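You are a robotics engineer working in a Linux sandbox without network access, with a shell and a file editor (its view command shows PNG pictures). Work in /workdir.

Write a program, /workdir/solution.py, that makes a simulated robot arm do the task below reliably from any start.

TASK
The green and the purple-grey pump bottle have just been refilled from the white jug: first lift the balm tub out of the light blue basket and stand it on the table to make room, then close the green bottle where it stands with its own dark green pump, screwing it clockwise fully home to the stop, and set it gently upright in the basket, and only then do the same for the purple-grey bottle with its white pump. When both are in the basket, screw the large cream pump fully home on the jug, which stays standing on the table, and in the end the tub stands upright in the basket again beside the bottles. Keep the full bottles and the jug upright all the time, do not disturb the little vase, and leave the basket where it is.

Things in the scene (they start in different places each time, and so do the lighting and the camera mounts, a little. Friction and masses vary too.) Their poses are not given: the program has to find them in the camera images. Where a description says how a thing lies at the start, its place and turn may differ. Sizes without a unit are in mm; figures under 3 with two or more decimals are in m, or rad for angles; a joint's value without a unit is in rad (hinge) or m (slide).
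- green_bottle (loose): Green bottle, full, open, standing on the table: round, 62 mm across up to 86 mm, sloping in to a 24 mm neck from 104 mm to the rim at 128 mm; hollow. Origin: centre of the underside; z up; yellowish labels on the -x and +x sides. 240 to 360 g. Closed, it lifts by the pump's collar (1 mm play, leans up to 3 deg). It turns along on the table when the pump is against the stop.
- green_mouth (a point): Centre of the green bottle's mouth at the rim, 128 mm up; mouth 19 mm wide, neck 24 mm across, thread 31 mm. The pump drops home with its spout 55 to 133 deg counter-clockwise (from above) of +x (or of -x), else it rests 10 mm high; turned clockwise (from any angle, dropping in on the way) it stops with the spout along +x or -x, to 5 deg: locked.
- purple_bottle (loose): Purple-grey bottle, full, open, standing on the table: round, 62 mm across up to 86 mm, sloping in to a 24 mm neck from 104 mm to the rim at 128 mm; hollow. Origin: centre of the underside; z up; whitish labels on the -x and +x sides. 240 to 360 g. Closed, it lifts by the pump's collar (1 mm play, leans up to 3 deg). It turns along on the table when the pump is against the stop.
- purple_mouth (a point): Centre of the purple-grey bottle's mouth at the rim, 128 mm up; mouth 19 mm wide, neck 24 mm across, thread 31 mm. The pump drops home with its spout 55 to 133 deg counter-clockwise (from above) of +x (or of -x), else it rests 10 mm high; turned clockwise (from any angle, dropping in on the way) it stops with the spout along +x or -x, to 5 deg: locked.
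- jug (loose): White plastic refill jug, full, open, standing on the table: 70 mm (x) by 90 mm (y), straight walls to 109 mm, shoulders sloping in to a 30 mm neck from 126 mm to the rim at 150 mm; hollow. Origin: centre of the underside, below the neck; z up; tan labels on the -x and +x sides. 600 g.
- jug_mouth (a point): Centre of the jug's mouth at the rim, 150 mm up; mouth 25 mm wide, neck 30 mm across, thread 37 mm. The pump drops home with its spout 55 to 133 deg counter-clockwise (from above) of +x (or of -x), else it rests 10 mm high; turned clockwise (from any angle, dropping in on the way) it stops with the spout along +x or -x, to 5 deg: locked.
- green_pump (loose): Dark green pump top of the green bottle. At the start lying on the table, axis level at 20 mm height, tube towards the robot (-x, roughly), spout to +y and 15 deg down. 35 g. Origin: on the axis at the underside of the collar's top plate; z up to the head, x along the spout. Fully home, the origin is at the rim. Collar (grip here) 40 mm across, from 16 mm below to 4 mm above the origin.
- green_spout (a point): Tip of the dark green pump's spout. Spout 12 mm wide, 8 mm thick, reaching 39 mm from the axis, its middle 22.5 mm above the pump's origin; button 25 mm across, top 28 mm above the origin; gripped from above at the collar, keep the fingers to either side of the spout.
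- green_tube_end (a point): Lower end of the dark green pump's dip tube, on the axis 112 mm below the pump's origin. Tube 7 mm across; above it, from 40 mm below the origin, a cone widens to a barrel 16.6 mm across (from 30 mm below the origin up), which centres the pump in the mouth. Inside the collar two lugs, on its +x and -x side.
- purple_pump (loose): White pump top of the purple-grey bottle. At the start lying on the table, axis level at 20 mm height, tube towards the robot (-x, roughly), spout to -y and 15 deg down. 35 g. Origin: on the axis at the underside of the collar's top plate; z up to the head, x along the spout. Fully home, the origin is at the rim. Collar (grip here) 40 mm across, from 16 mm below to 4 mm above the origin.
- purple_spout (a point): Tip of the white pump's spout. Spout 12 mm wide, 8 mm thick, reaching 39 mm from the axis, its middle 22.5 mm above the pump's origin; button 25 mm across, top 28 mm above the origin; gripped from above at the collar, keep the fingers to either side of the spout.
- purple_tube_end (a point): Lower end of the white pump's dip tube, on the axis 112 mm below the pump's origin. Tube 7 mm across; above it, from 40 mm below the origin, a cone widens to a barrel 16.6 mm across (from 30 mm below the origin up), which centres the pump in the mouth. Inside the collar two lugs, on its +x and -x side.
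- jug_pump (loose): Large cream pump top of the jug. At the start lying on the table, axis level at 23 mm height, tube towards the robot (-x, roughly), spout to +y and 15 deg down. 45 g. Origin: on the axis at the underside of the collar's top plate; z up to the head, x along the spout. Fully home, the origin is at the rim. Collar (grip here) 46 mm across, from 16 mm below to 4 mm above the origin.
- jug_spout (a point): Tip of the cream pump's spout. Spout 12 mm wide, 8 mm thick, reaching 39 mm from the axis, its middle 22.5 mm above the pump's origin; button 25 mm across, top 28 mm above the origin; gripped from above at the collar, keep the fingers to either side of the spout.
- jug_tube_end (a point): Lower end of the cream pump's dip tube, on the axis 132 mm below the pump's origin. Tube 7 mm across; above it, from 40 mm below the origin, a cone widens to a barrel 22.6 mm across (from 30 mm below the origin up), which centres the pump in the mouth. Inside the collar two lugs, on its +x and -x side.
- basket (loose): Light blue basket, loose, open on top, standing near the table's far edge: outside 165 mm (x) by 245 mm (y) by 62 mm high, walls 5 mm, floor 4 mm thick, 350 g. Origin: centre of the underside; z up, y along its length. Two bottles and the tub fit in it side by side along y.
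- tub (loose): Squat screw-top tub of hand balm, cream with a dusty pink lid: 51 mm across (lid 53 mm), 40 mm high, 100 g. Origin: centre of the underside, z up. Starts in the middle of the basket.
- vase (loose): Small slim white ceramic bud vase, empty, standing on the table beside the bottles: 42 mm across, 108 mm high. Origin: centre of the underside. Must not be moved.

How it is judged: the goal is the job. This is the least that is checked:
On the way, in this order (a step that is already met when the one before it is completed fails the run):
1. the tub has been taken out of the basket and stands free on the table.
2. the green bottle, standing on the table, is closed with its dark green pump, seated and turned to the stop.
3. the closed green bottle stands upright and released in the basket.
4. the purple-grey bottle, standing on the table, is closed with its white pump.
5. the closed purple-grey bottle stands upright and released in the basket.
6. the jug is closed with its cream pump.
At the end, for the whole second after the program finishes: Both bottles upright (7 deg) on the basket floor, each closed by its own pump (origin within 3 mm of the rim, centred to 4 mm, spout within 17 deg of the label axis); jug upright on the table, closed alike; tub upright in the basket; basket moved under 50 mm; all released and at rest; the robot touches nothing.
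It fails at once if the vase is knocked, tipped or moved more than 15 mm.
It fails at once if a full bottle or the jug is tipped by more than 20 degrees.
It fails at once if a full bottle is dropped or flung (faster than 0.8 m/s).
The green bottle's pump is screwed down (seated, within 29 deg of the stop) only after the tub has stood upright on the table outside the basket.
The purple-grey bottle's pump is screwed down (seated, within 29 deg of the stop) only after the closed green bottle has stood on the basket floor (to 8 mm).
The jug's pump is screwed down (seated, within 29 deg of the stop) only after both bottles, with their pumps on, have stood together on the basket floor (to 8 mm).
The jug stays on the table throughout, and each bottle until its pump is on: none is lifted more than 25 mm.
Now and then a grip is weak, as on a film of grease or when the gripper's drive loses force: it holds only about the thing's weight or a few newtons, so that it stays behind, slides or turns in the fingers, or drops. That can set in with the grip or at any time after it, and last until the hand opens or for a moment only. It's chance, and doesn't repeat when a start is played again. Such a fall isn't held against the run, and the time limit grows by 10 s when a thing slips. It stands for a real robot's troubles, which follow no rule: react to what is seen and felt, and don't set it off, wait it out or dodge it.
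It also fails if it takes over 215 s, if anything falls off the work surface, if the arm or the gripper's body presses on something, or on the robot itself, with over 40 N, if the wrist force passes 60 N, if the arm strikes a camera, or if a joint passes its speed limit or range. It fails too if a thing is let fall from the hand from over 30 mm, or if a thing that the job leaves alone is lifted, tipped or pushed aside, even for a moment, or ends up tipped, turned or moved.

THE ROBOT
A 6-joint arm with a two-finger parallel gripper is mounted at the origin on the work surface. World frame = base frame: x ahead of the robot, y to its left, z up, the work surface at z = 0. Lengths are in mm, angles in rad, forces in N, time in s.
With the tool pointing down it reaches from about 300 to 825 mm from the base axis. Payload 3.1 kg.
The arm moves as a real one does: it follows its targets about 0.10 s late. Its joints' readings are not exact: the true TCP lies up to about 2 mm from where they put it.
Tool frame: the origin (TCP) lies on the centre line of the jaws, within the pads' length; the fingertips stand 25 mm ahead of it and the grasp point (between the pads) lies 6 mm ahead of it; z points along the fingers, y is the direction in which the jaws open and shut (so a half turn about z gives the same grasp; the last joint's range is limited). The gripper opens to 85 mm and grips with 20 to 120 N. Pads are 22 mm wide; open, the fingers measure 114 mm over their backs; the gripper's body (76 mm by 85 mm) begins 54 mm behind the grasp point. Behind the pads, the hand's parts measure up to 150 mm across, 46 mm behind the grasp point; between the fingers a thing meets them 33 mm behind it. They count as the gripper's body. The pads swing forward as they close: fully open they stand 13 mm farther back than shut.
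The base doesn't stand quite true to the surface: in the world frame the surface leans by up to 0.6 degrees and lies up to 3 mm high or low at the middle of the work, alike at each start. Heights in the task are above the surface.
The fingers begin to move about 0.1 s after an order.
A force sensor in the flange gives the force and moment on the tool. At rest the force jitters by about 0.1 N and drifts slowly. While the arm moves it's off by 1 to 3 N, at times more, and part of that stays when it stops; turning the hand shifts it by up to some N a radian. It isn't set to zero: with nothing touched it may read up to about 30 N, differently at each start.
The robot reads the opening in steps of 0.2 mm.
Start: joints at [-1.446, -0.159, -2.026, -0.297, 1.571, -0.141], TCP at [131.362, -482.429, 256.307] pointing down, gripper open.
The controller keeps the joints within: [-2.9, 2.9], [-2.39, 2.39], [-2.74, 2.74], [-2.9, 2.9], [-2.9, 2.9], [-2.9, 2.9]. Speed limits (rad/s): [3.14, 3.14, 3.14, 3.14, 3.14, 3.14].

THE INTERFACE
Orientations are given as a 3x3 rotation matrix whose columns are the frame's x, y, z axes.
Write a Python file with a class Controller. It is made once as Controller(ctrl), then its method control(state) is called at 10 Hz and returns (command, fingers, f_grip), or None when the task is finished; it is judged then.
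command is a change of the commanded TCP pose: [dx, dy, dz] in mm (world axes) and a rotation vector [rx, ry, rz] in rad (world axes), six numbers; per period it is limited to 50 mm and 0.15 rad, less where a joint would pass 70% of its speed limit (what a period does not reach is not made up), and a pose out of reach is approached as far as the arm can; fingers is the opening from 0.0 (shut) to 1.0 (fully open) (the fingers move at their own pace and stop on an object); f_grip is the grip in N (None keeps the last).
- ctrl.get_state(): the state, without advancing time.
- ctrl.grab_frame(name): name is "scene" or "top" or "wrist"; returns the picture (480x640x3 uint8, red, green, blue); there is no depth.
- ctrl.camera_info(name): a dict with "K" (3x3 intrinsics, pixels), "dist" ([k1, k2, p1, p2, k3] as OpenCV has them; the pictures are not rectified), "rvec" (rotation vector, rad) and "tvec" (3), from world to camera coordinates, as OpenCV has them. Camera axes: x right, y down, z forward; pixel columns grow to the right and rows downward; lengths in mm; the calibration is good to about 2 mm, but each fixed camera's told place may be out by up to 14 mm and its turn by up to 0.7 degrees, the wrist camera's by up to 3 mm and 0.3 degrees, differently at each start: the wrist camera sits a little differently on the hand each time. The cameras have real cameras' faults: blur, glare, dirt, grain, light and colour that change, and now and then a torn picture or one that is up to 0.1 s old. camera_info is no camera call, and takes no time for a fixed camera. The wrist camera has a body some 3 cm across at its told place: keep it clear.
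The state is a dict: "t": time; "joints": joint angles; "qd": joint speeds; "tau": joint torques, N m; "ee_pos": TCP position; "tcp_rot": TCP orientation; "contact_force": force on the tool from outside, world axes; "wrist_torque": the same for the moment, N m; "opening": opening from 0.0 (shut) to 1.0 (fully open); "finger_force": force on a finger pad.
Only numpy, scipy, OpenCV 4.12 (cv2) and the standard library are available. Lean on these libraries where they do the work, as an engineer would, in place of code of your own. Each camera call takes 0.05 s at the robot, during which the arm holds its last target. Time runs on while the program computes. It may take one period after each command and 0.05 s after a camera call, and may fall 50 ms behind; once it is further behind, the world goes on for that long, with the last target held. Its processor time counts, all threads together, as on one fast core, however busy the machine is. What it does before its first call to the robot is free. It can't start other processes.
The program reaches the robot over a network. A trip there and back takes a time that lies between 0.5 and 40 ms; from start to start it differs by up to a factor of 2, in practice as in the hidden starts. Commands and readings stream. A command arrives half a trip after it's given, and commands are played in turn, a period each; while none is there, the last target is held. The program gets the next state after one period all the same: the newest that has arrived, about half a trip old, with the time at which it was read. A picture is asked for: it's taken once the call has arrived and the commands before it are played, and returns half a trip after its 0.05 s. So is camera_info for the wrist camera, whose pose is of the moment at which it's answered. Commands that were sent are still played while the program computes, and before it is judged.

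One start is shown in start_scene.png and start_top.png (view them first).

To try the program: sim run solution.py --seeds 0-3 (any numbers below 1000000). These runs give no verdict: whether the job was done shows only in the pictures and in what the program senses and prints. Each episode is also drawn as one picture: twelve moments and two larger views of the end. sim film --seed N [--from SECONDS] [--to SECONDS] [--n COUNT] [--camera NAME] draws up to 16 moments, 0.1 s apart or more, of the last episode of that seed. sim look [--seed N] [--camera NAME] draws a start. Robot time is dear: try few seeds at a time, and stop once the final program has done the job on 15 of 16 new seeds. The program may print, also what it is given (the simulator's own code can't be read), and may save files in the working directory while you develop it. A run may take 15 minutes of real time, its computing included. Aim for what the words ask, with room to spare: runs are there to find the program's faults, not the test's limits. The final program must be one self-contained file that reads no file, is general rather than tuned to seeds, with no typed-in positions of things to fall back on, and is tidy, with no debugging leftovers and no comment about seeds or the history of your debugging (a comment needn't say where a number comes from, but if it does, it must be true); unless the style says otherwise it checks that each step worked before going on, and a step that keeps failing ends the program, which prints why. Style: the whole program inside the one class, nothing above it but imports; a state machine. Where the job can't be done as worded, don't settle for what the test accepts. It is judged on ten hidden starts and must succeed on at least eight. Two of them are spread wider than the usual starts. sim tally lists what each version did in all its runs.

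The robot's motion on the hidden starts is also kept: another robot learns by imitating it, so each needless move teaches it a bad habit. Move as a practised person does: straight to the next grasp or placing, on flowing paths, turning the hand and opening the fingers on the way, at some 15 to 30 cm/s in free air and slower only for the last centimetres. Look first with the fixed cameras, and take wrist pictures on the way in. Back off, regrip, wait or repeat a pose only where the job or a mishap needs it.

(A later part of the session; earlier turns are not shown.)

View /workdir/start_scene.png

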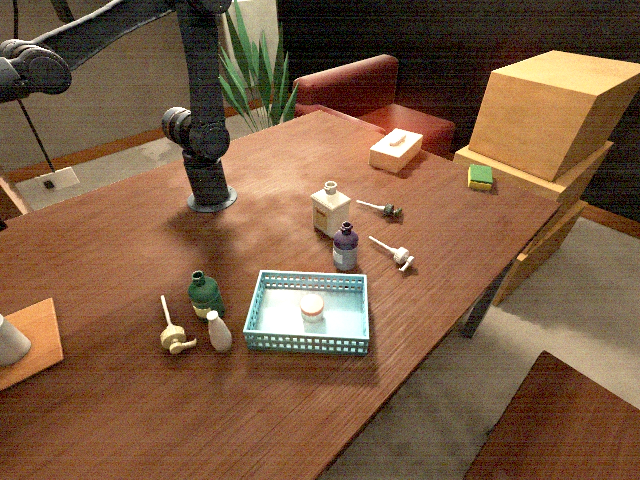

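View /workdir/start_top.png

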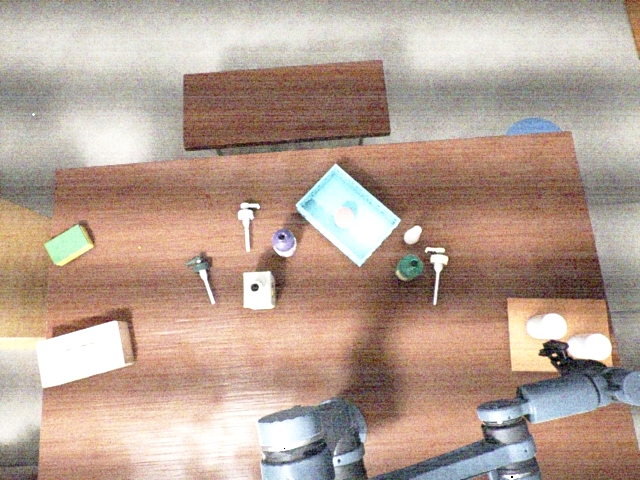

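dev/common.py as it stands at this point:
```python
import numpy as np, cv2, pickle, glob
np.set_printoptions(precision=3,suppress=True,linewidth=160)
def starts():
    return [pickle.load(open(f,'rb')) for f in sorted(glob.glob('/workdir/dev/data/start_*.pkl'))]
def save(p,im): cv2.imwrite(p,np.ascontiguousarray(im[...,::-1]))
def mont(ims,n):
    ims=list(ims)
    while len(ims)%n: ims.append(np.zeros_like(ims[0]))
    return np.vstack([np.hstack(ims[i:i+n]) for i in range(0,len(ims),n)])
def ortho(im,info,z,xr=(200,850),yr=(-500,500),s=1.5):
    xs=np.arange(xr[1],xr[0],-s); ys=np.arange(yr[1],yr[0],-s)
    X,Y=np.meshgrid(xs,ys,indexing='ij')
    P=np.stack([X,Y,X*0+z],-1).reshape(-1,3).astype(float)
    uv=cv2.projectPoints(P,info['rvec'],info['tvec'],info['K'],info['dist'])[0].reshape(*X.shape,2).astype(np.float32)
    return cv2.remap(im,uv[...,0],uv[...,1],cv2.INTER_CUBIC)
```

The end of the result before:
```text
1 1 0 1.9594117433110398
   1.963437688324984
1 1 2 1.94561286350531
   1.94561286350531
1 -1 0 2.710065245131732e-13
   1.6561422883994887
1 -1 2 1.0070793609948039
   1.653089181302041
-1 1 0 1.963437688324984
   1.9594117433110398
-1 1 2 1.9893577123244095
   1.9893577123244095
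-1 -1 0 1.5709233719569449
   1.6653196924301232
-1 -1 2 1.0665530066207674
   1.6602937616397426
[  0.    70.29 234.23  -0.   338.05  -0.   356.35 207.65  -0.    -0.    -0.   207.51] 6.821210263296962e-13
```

```bash
cd /workdir/dev; cat > v4.py <<'E'
from common import *
S=starts()
save('a.png',mont([cv2.resize(S[i]['scene'][0][150:420,140:500],None,fx=1.8,fy=1.8,interpolation=cv2.INTER_CUBIC) for i in (0,3,5,6,8,11,13,14,18,20,25,26)],3))
save('b.png',mont([d['wrist'][0][270:420,130:560] for d in S],4))
for d in S[:30]:
    print([np.abs(d[n][a].astype(float)-d[n][b]).mean().round(1) for n in('top','scene') for a,b in((0,1),(1,2))], d['state']['ee_pos'])
E
python3 v4.py
```

View /workdir/dev/a.png

View /workdir/dev/b.png

```text
[np.float64(3.2), np.float64(5.1), np.float64(19.9), np.float64(20.2)] [ 129.505 -479.357  248.569]
[np.float64(2.0), np.float64(3.5), np.float64(2.5), np.float64(4.3)] [ 129.507 -479.356  248.566]
[np.float64(2.8), np.float64(2.8), np.float64(6.9), np.float64(4.3)] [ 129.508 -479.355  248.565]
[np.float64(7.3), np.float64(7.3), np.float64(5.3), np.float64(4.0)] [ 129.508 -479.356  248.566]
[np.float64(8.0), np.float64(4.8), np.float64(8.1), np.float64(4.7)] [ 129.507 -479.355  248.566]
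[np.float64(0.6), np.float64(0.6), np.float64(15.5), np.float64(15.9)] [ 129.507 -479.357  248.568]
[np.float64(9.4), np.float64(9.5), np.float64(6.1), np.float64(7.5)] [ 129.504 -479.357  248.568]
[np.float64(4.5), np.float64(2.9), np.float64(1.1), np.float64(0.9)] [ 129.506 -479.357  248.566]
[np.float64(10.3), np.float64(9.5), np.float64(7.8), np.float64(3.1)] [ 129.507 -479.356  248.569]
[np.float64(10.2), np.float64(5.9), np.float64(4.1), np.float64(4.1)] [ 129.507 -479.354  248.563]
[np.float64(2.2), np.float64(3.4), np.float64(4.5), np.float64(2.6)] [ 129.507 -479.355  248.564]
[np.float64(24.1), np.float64(13.7), np.float64(6.3), np.float64(1.8)] [ 129.508 -479.356  248.565]
[np.float64(2.2), np.float64(3.4), np.float64(5.1), np.float64(1.8)] [ 129.508 -479.355  248.565]
[np.float64(5.9), np.float64(5.8), np.float64(6.2), np.float64(4.5)] [ 129.507 -479.356  248.567]
[np.float64(23.7), np.float64(23.6), np.float64(28.4), np.float64(28.6)] [ 129.506 -479.354  248.562]
[np.float64(1.5), np.float64(1.5), np.float64(1.6), np.float64(4.5)] [ 129.505 -479.355  248.565]
[np.float64(7.1), np.float64(6.1), np.float64(2.4), np.float64(2.5)] [ 129.507 -479.357  248.566]
[np.float64(6.9), np.float64(6.9), np.float64(8.8), np.float64(5.1)] [ 129.506 -479.355  248.565]
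[np.float64(2.1), np.float64(1.4), np.float64(10.5), np.float64(6.5)] [ 129.507 -479.356  248.567]
[np.float64(1.3), np.float64(0.7), np.float64(7.5), np.float64(7.5)] [ 129.505 -479.356  248.566]
[np.float64(39.2), np.float64(39.2), np.float64(0.7), np.float64(1.4)] [ 129.506 -479.356  248.566]
[np.float64(2.3), np.float64(1.9), np.float64(0.3), np.float64(0.3)] [ 129.507 -479.356  248.567]
[np.float64(26.7), np.float64(26.7), np.float64(8.9), np.float64(6.0)] [ 129.507 -479.356  248.565]
[np.float64(1.3), np.float64(1.2), np.float64(2.3), np.float64(1.4)] [ 129.507 -479.356  248.567]
[np.float64(3.2), np.float64(0.7), np.float64(4.4), np.float64(2.6)] [ 129.506 -479.355  248.565]
[np.float64(5.7), np.float64(5.6), np.float64(7.0), np.float64(1.3)] [ 129.507 -479.356  248.565]
[np.float64(0.8), np.float64(1.6), np.float64(2.9), np.float64(1.9)] [ 129.506 -479.355  248.568]
[np.float64(6.3), np.float64(6.2), np.float64(0.8), np.float64(1.4)] [ 129.507 -479.356  248.567]
[np.float64(1.8), np.float64(4.5), np.float64(3.0), np.float64(3.0)] [ 129.505 -479.355  248.564]
[np.float64(1.3), np.float64(3.2), np.float64(5.3), np.float64(4.1)] [ 129.506 -479.356  248.565]
```

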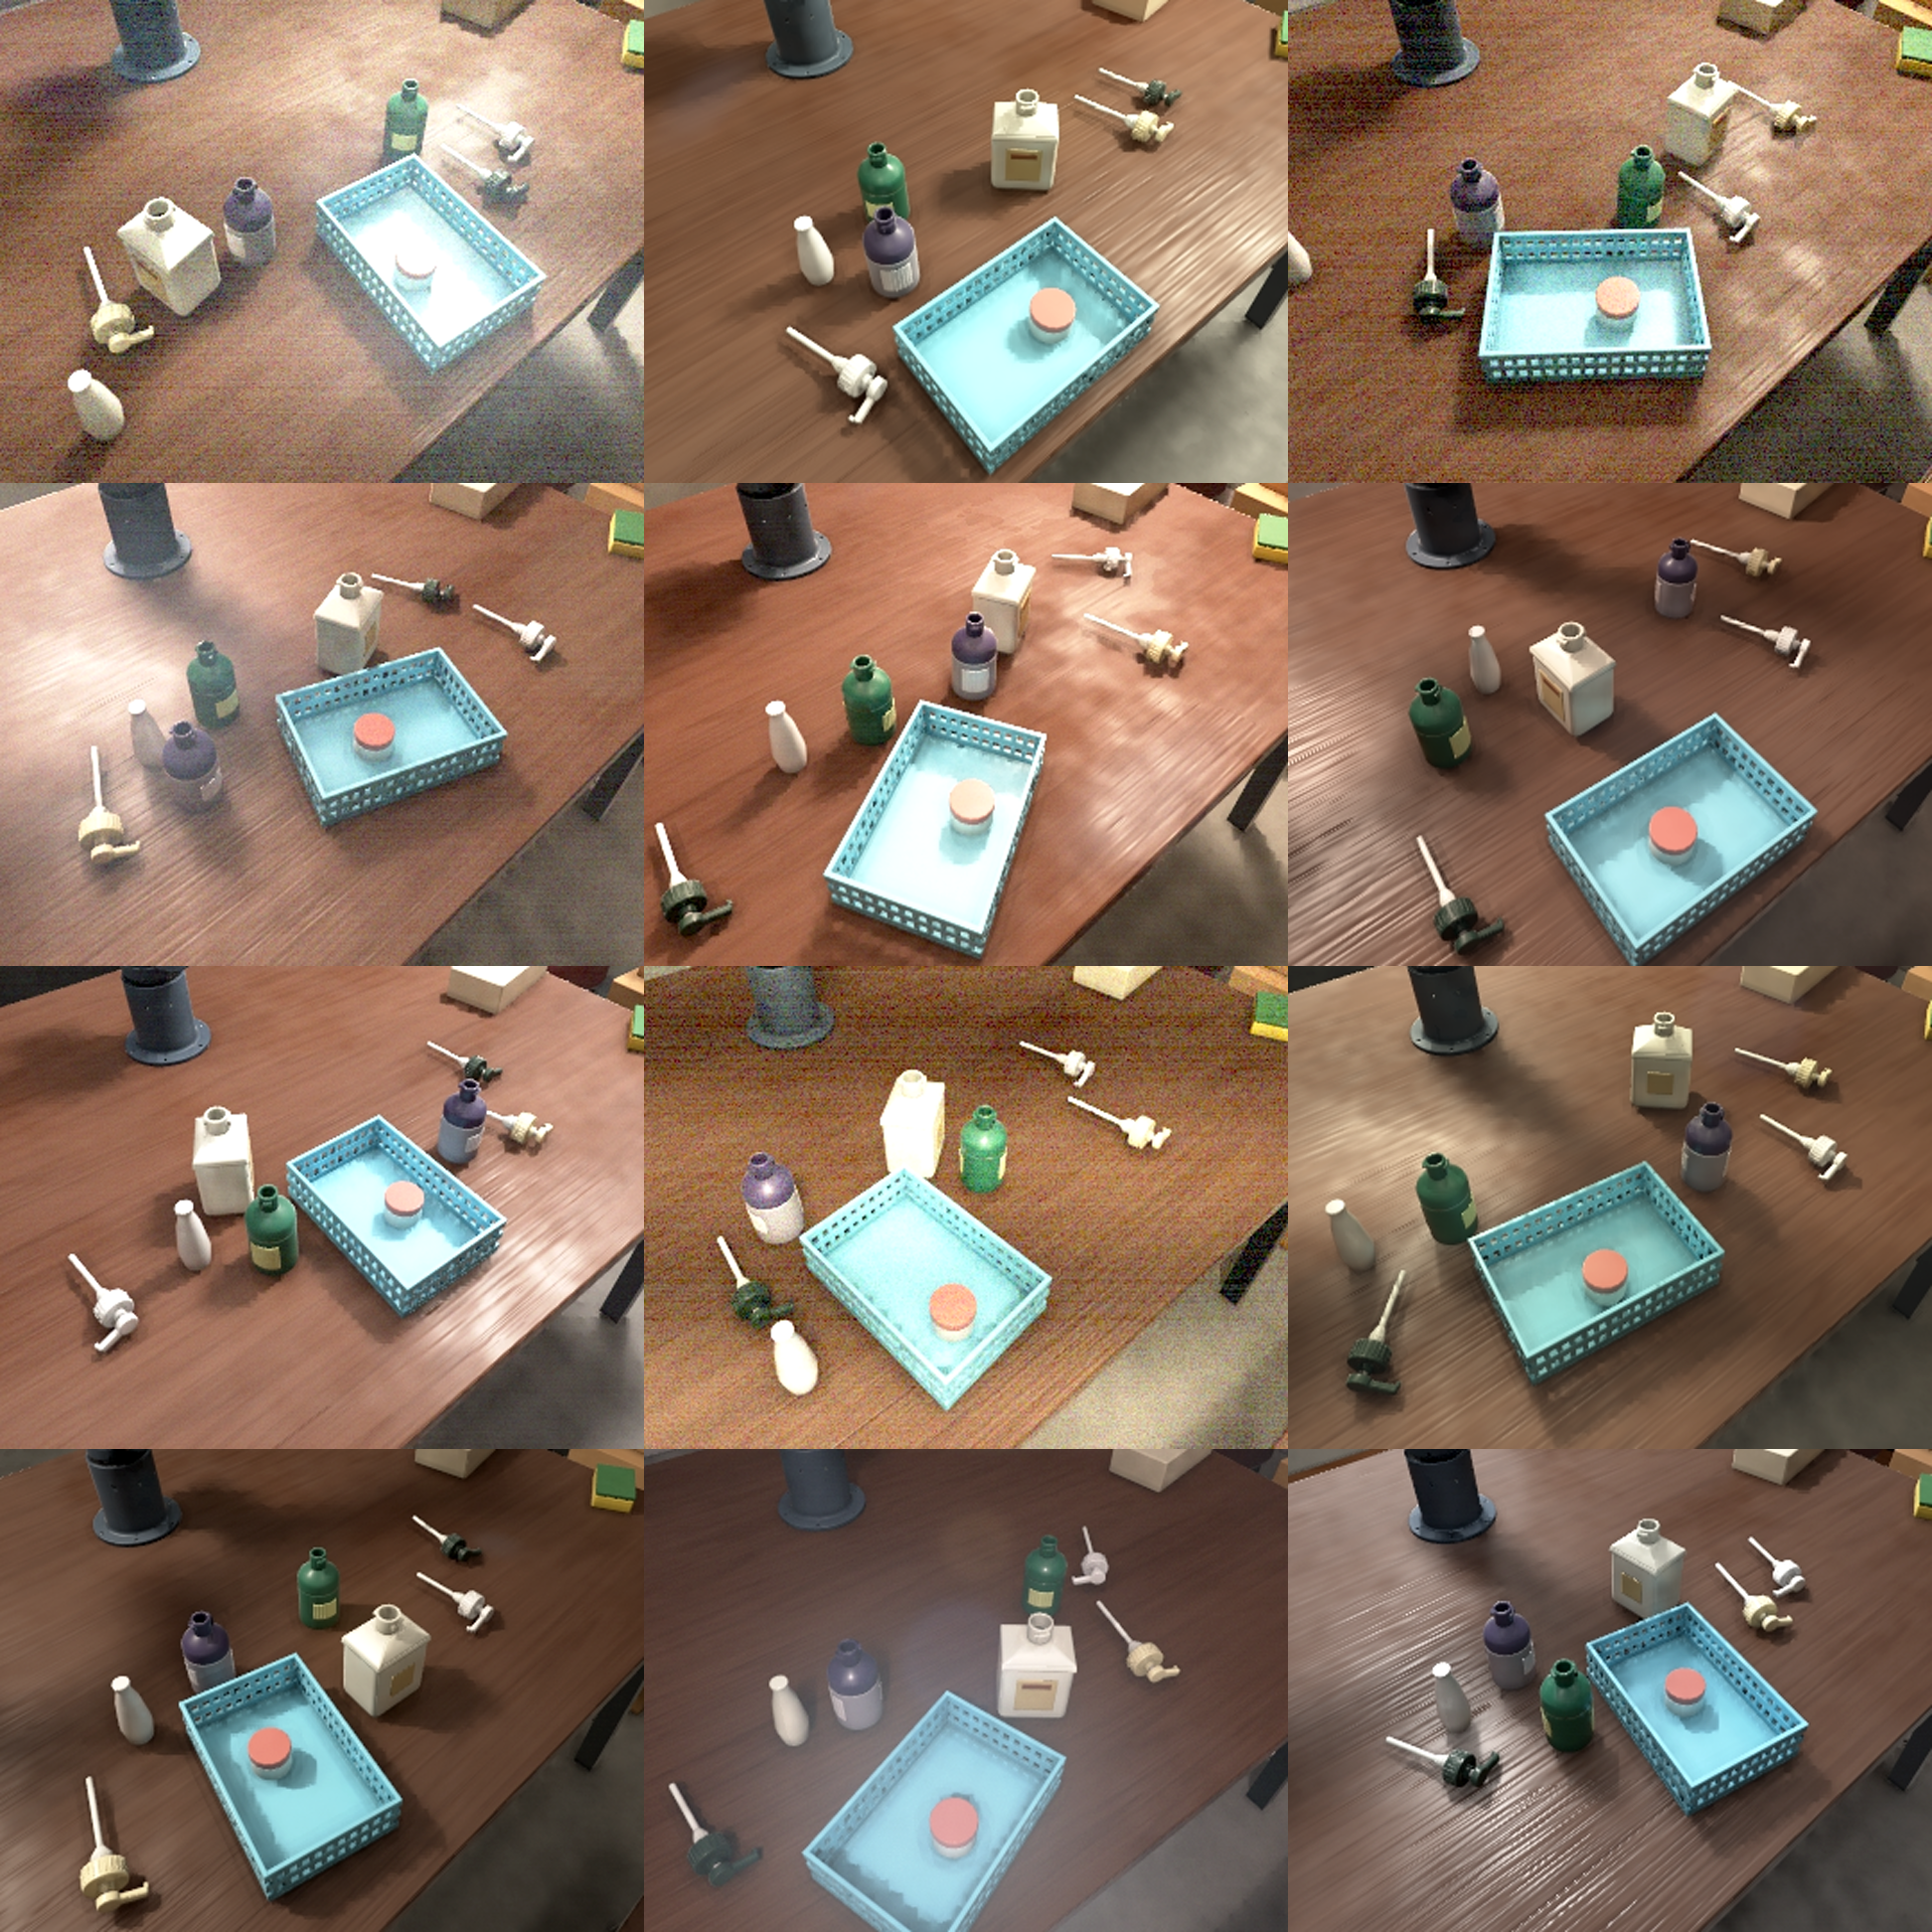

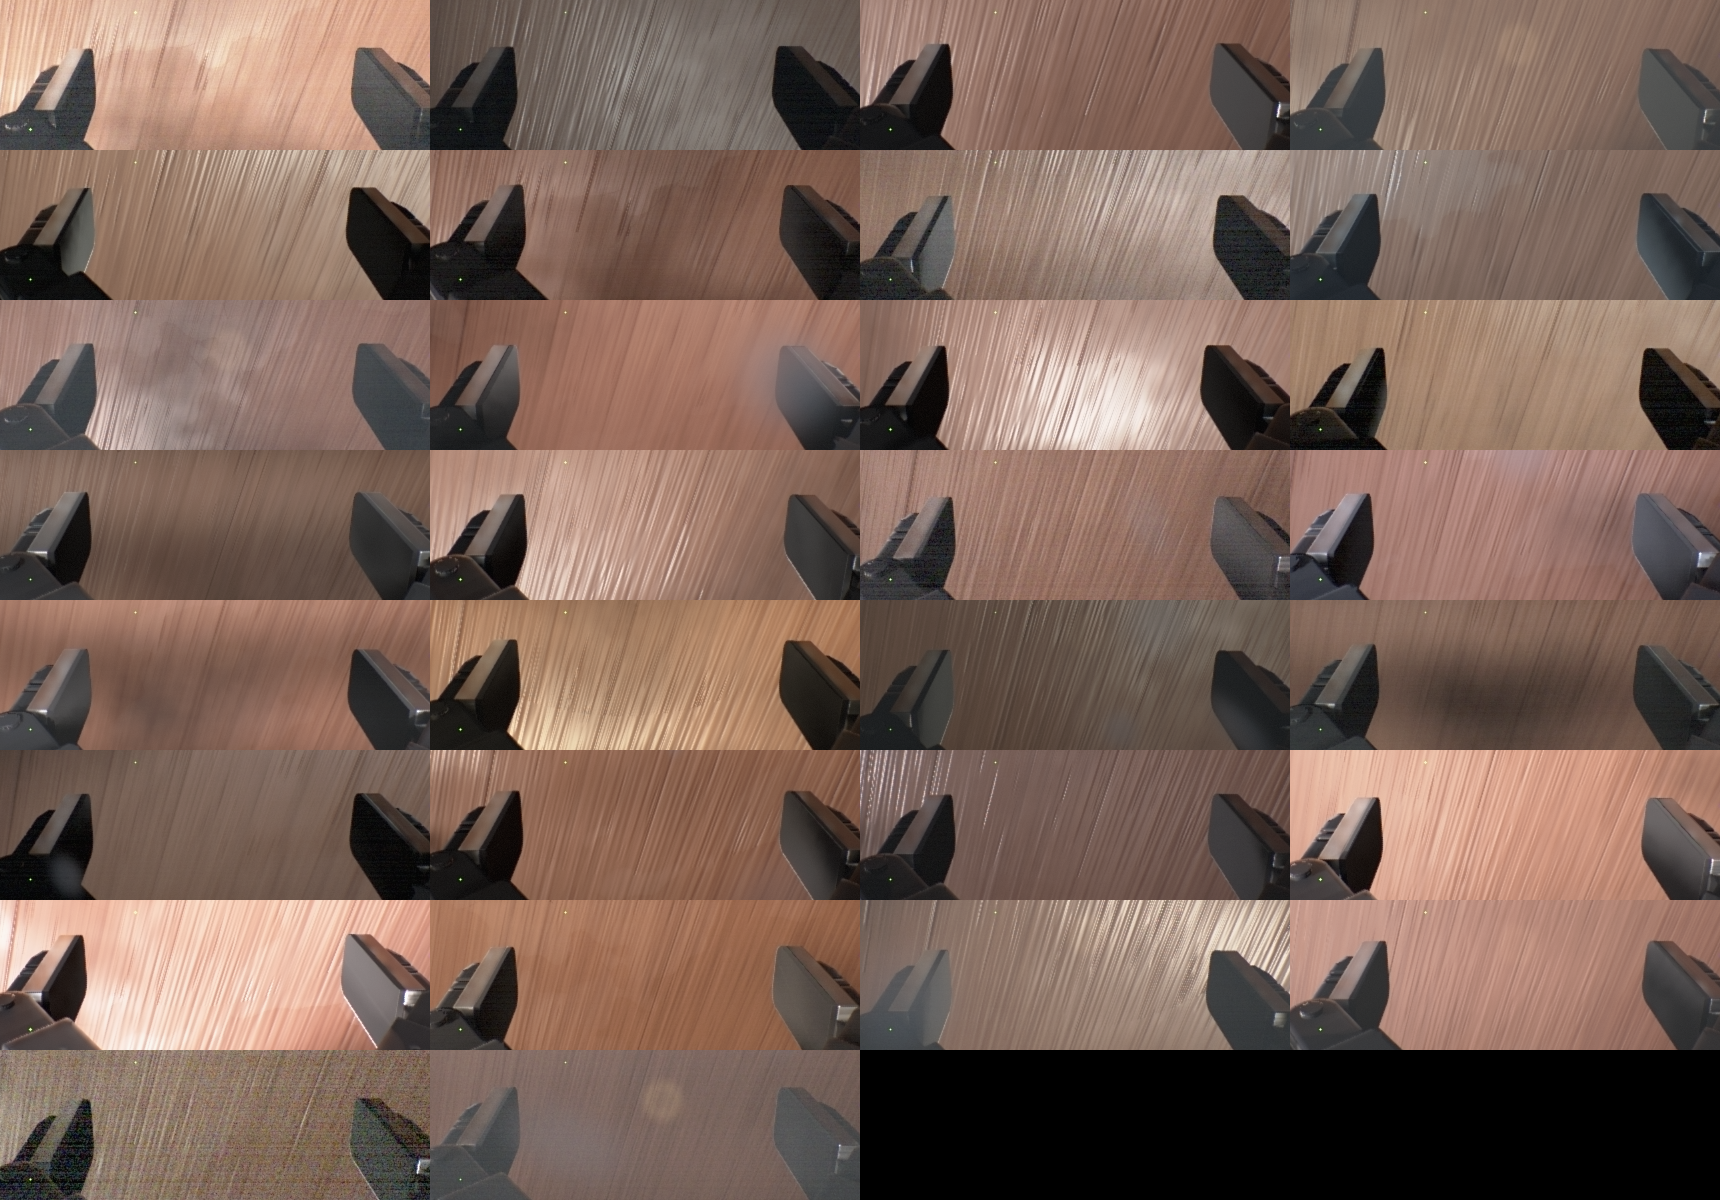

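```bash
cd /workdir; cat > dev/probe2.py <<'E'
import numpy as np, cv2, pickle, os, time
from scipy.spatial.transform import Rotation as Ro
def rot(az,tilt=0,side=0):
    return Ro.from_euler('ZYX',[az,tilt,side],degrees=True).as_matrix()@np.diag([1,-1,-1.])
class Controller:
    def __init__(s, ctrl):
        s.c=ctrl; s.g=s.run()
    def go(s,p,R,T,hold=0):
        p0,R0=s.p.copy(),s.R.copy(); rv=Ro.from_matrix(R@R0.T).as_rotvec(); n=int(T*10); a0=0
        for i in range(1,n+1):
            u=i/n; a=u*u*(3-2*u); d=np.r_[(np.array(p)-p0),rv]*(a-a0); a0=a
            s.p=s.p+d[:3]; s.R=Ro.from_rotvec(d[3:]).as_matrix()@s.R
            yield d
        for i in range(hold): yield np.zeros(6)
    def run(s):
        s.p=np.array([131.362,-482.429,256.307]); s.R=rot(np.degrees(-1.446+.141))
        for x,y in [(300,-300),(720,-300),(720,300),(300,300)]:
            R=rot(np.degrees(np.arctan2(y,x)))
            yield from s.go((x,y,220),R,2.5)
            yield from s.go((x,y,34),R,1.3,5)
            f0=s.st['contact_force'].copy(); rows=[]
            for i in range(60):
                f=s.st['contact_force']-f0
                rows.append((s.p[2],s.st['ee_pos'][2],f[2]))
                if f[2]>14: break
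                s.p=s.p+[0,0,-.5]; yield np.array([0,0,-.5,0,0,0])
            for i in range(8):
                yield np.zeros(6); rows.append((s.p[2],s.st['ee_pos'][2],(s.st['contact_force']-f0)[2]))
            print(x,y,s.st['ee_pos'].round(1),' | '.join('%.1f %.2f %.1f'%r for r in rows[-17:]))
            yield from s.go((x,y,220),R,1.2)
    def control(s,st):
        s.st=st
        d=next(s.g,None)
        return None if d is None else (d,0,40)
E
sim run dev/probe2.py --seeds 1;sim run dev/probe2.py --seeds 16
```

```text
seed 1: ran (37.52 s)
  peaks (forces smoothed over 0.04 s; joint_speed as a share of its limit): {'wrist_N': 26.83, 'joint_speed': 0.35}
  printed:
    300 -300 [ 300.4 -300.3   24.7] 27.5 27.99 0.8 | 27.0 27.50 0.5 | 26.5 27.01 0.5 | 26.0 26.51 0.5 | 25.5 26.01 0.6 | 25.0 25.51 0.7 | 24.5 25.01 0.5 | 24.0 24.81 6.5 | 23.5 24.76 14.8 | 23.5 24.72 21.0 | 23.5 24.71 22.4 | 23.5 24.71 22.0 | 23.5 24.71 22.2 | 23.5 24.72 22.3 | 23.5 24.71 22.0 | 23.5 24.71 22.6 | 23.5 24.72 22.2
    720 -300 [ 721.1 -300.4   23.2] 23.5 23.86 -0.5 | 23.0 23.35 -0.4 | 22.5 23.34 0.8 | 22.0 23.28 6.3 | 21.5 23.29 4.4 | 21.0 23.23 10.4 | 20.5 23.22 10.6 | 20.0 23.23 9.2 | 19.5 23.18 15.5 | 19.5 23.16 18.7 | 19.5 23.16 16.6 | 19.5 23.17 15.7 | 19.5 23.17 15.4 | 19.5 23.18 15.3 | 19.5 23.18 15.3 | 19.5 23.18 15.1 | 19.5 23.18 15.3
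    720 300 [721.2 300.4  20.9] 21.0 21.32 -0.2 | 20.5 21.10 1.0 | 20.0 21.06 4.9 | 19.5 21.03 6.6 | 19.0 21.01 7.7 | 18.5 21.00 9.3 | 18.0 20.96 13.4 | 17.5 20.97 11.4 | 17.0 20.92 18.1 | 17.0 20.91 18.6 | 17.0 20.92 16.6 | 17.0 20.92 16.6 | 17.0 20.92 17.0 | 17.0 20.92 17.2 | 17.0 20.92 16.9 | 17.0 20.92 16.9 | 17.0 20.92 17.1
    300 300 [300.8 300.4  22.5] 25.0 25.60 0.2 | 24.5 25.10 -0.1 | 24.0 24.60 0.1 | 23.5 24.10 0.0 | 23.0 23.59 -0.2 | 22.5 23.08 -0.4 | 22.0 22.61 2.2 | 21.5 22.54 10.6 | 21.0 22.51 15.2 | 21.0 22.49 16.7 | 21.0 22.48 19.9 | 21.0 22.48 18.4 | 21.0 22.48 19.0 | 21.0 22.48 18.5 | 21.0 22.48 18.6 | 21.0 22.48 19.0 | 21.0 22.49 18.5
seed 1 drawn, picture: /workdir/pics/film_32_1.png
1 run
seed 16: ran (37.31 s)
  peaks (forces smoothed over 0.04 s; joint_speed as a share of its limit): {'wrist_N': 32.92, 'joint_speed': 0.35}
  printed:
    300 -300 [ 300.5 -300.2   24.7] 27.5 27.91 0.5 | 27.0 27.42 0.6 | 26.5 26.92 0.4 | 26.0 26.43 0.1 | 25.5 25.93 0.2 | 25.0 25.42 0.1 | 24.5 24.93 0.1 | 24.0 24.77 11.9 | 23.5 24.73 18.5 | 23.5 24.72 20.2 | 23.5 24.72 19.9 | 23.5 24.72 20.1 | 23.5 24.72 20.1 | 23.5 24.72 20.0 | 23.5 24.73 20.2 | 23.5 24.72 20.2 | 23.5 24.73 19.9
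    720 -300 [ 720.9 -300.3   23.2] 24.0 24.28 -0.2 | 23.5 23.78 -0.2 | 23.0 23.33 2.1 | 22.5 23.30 4.6 | 22.0 23.30 4.0 | 21.5 23.24 11.2 | 21.0 23.26 7.0 | 20.5 23.23 10.6 | 20.0 23.19 16.6 | 20.0 23.19 14.4 | 20.0 23.19 14.8 | 20.0 23.19 15.0 | 20.0 23.19 14.7 | 20.0 23.19 14.8 | 20.0 23.19 15.0 | 20.0 23.19 15.1 | 20.0 23.19 15.0
    720 300 [721.  300.3  20.9] 21.5 21.75 0.5 | 21.0 21.24 0.3 | 20.5 21.08 2.9 | 20.0 21.06 4.6 | 19.5 21.03 5.9 | 19.0 21.00 9.8 | 18.5 20.99 10.8 | 18.0 20.98 10.5 | 17.5 20.94 16.8 | 17.5 20.93 16.6 | 17.5 20.94 14.5 | 17.5 20.94 14.8 | 17.5 20.94 15.4 | 17.5 20.94 15.5 | 17.5 20.94 15.2 | 17.5 20.94 15.4 | 17.5 20.94 15.4
    300 300 [300.6 300.2  22.4] 25.0 25.52 -0.3 | 24.5 25.02 -0.5 | 24.0 24.51 -0.6 | 23.5 24.01 -0.5 | 23.0 23.51 -0.3 | 22.5 23.00 -0.4 | 22.0 22.60 3.2 | 21.5 22.53 11.0 | 21.0 22.49 17.4 | 21.0 22.44 24.8 | 21.0 22.44 25.9 | 21.0 22.44 26.3 | 21.0 22.44 26.3 | 21.0 22.44 26.0 | 21.0 22.44 26.1 | 21.0 22.44 26.1 | 21.0 22.44 26.1
seed 16 drawn, picture: /workdir/pics/film_33_16.png
1 run
```

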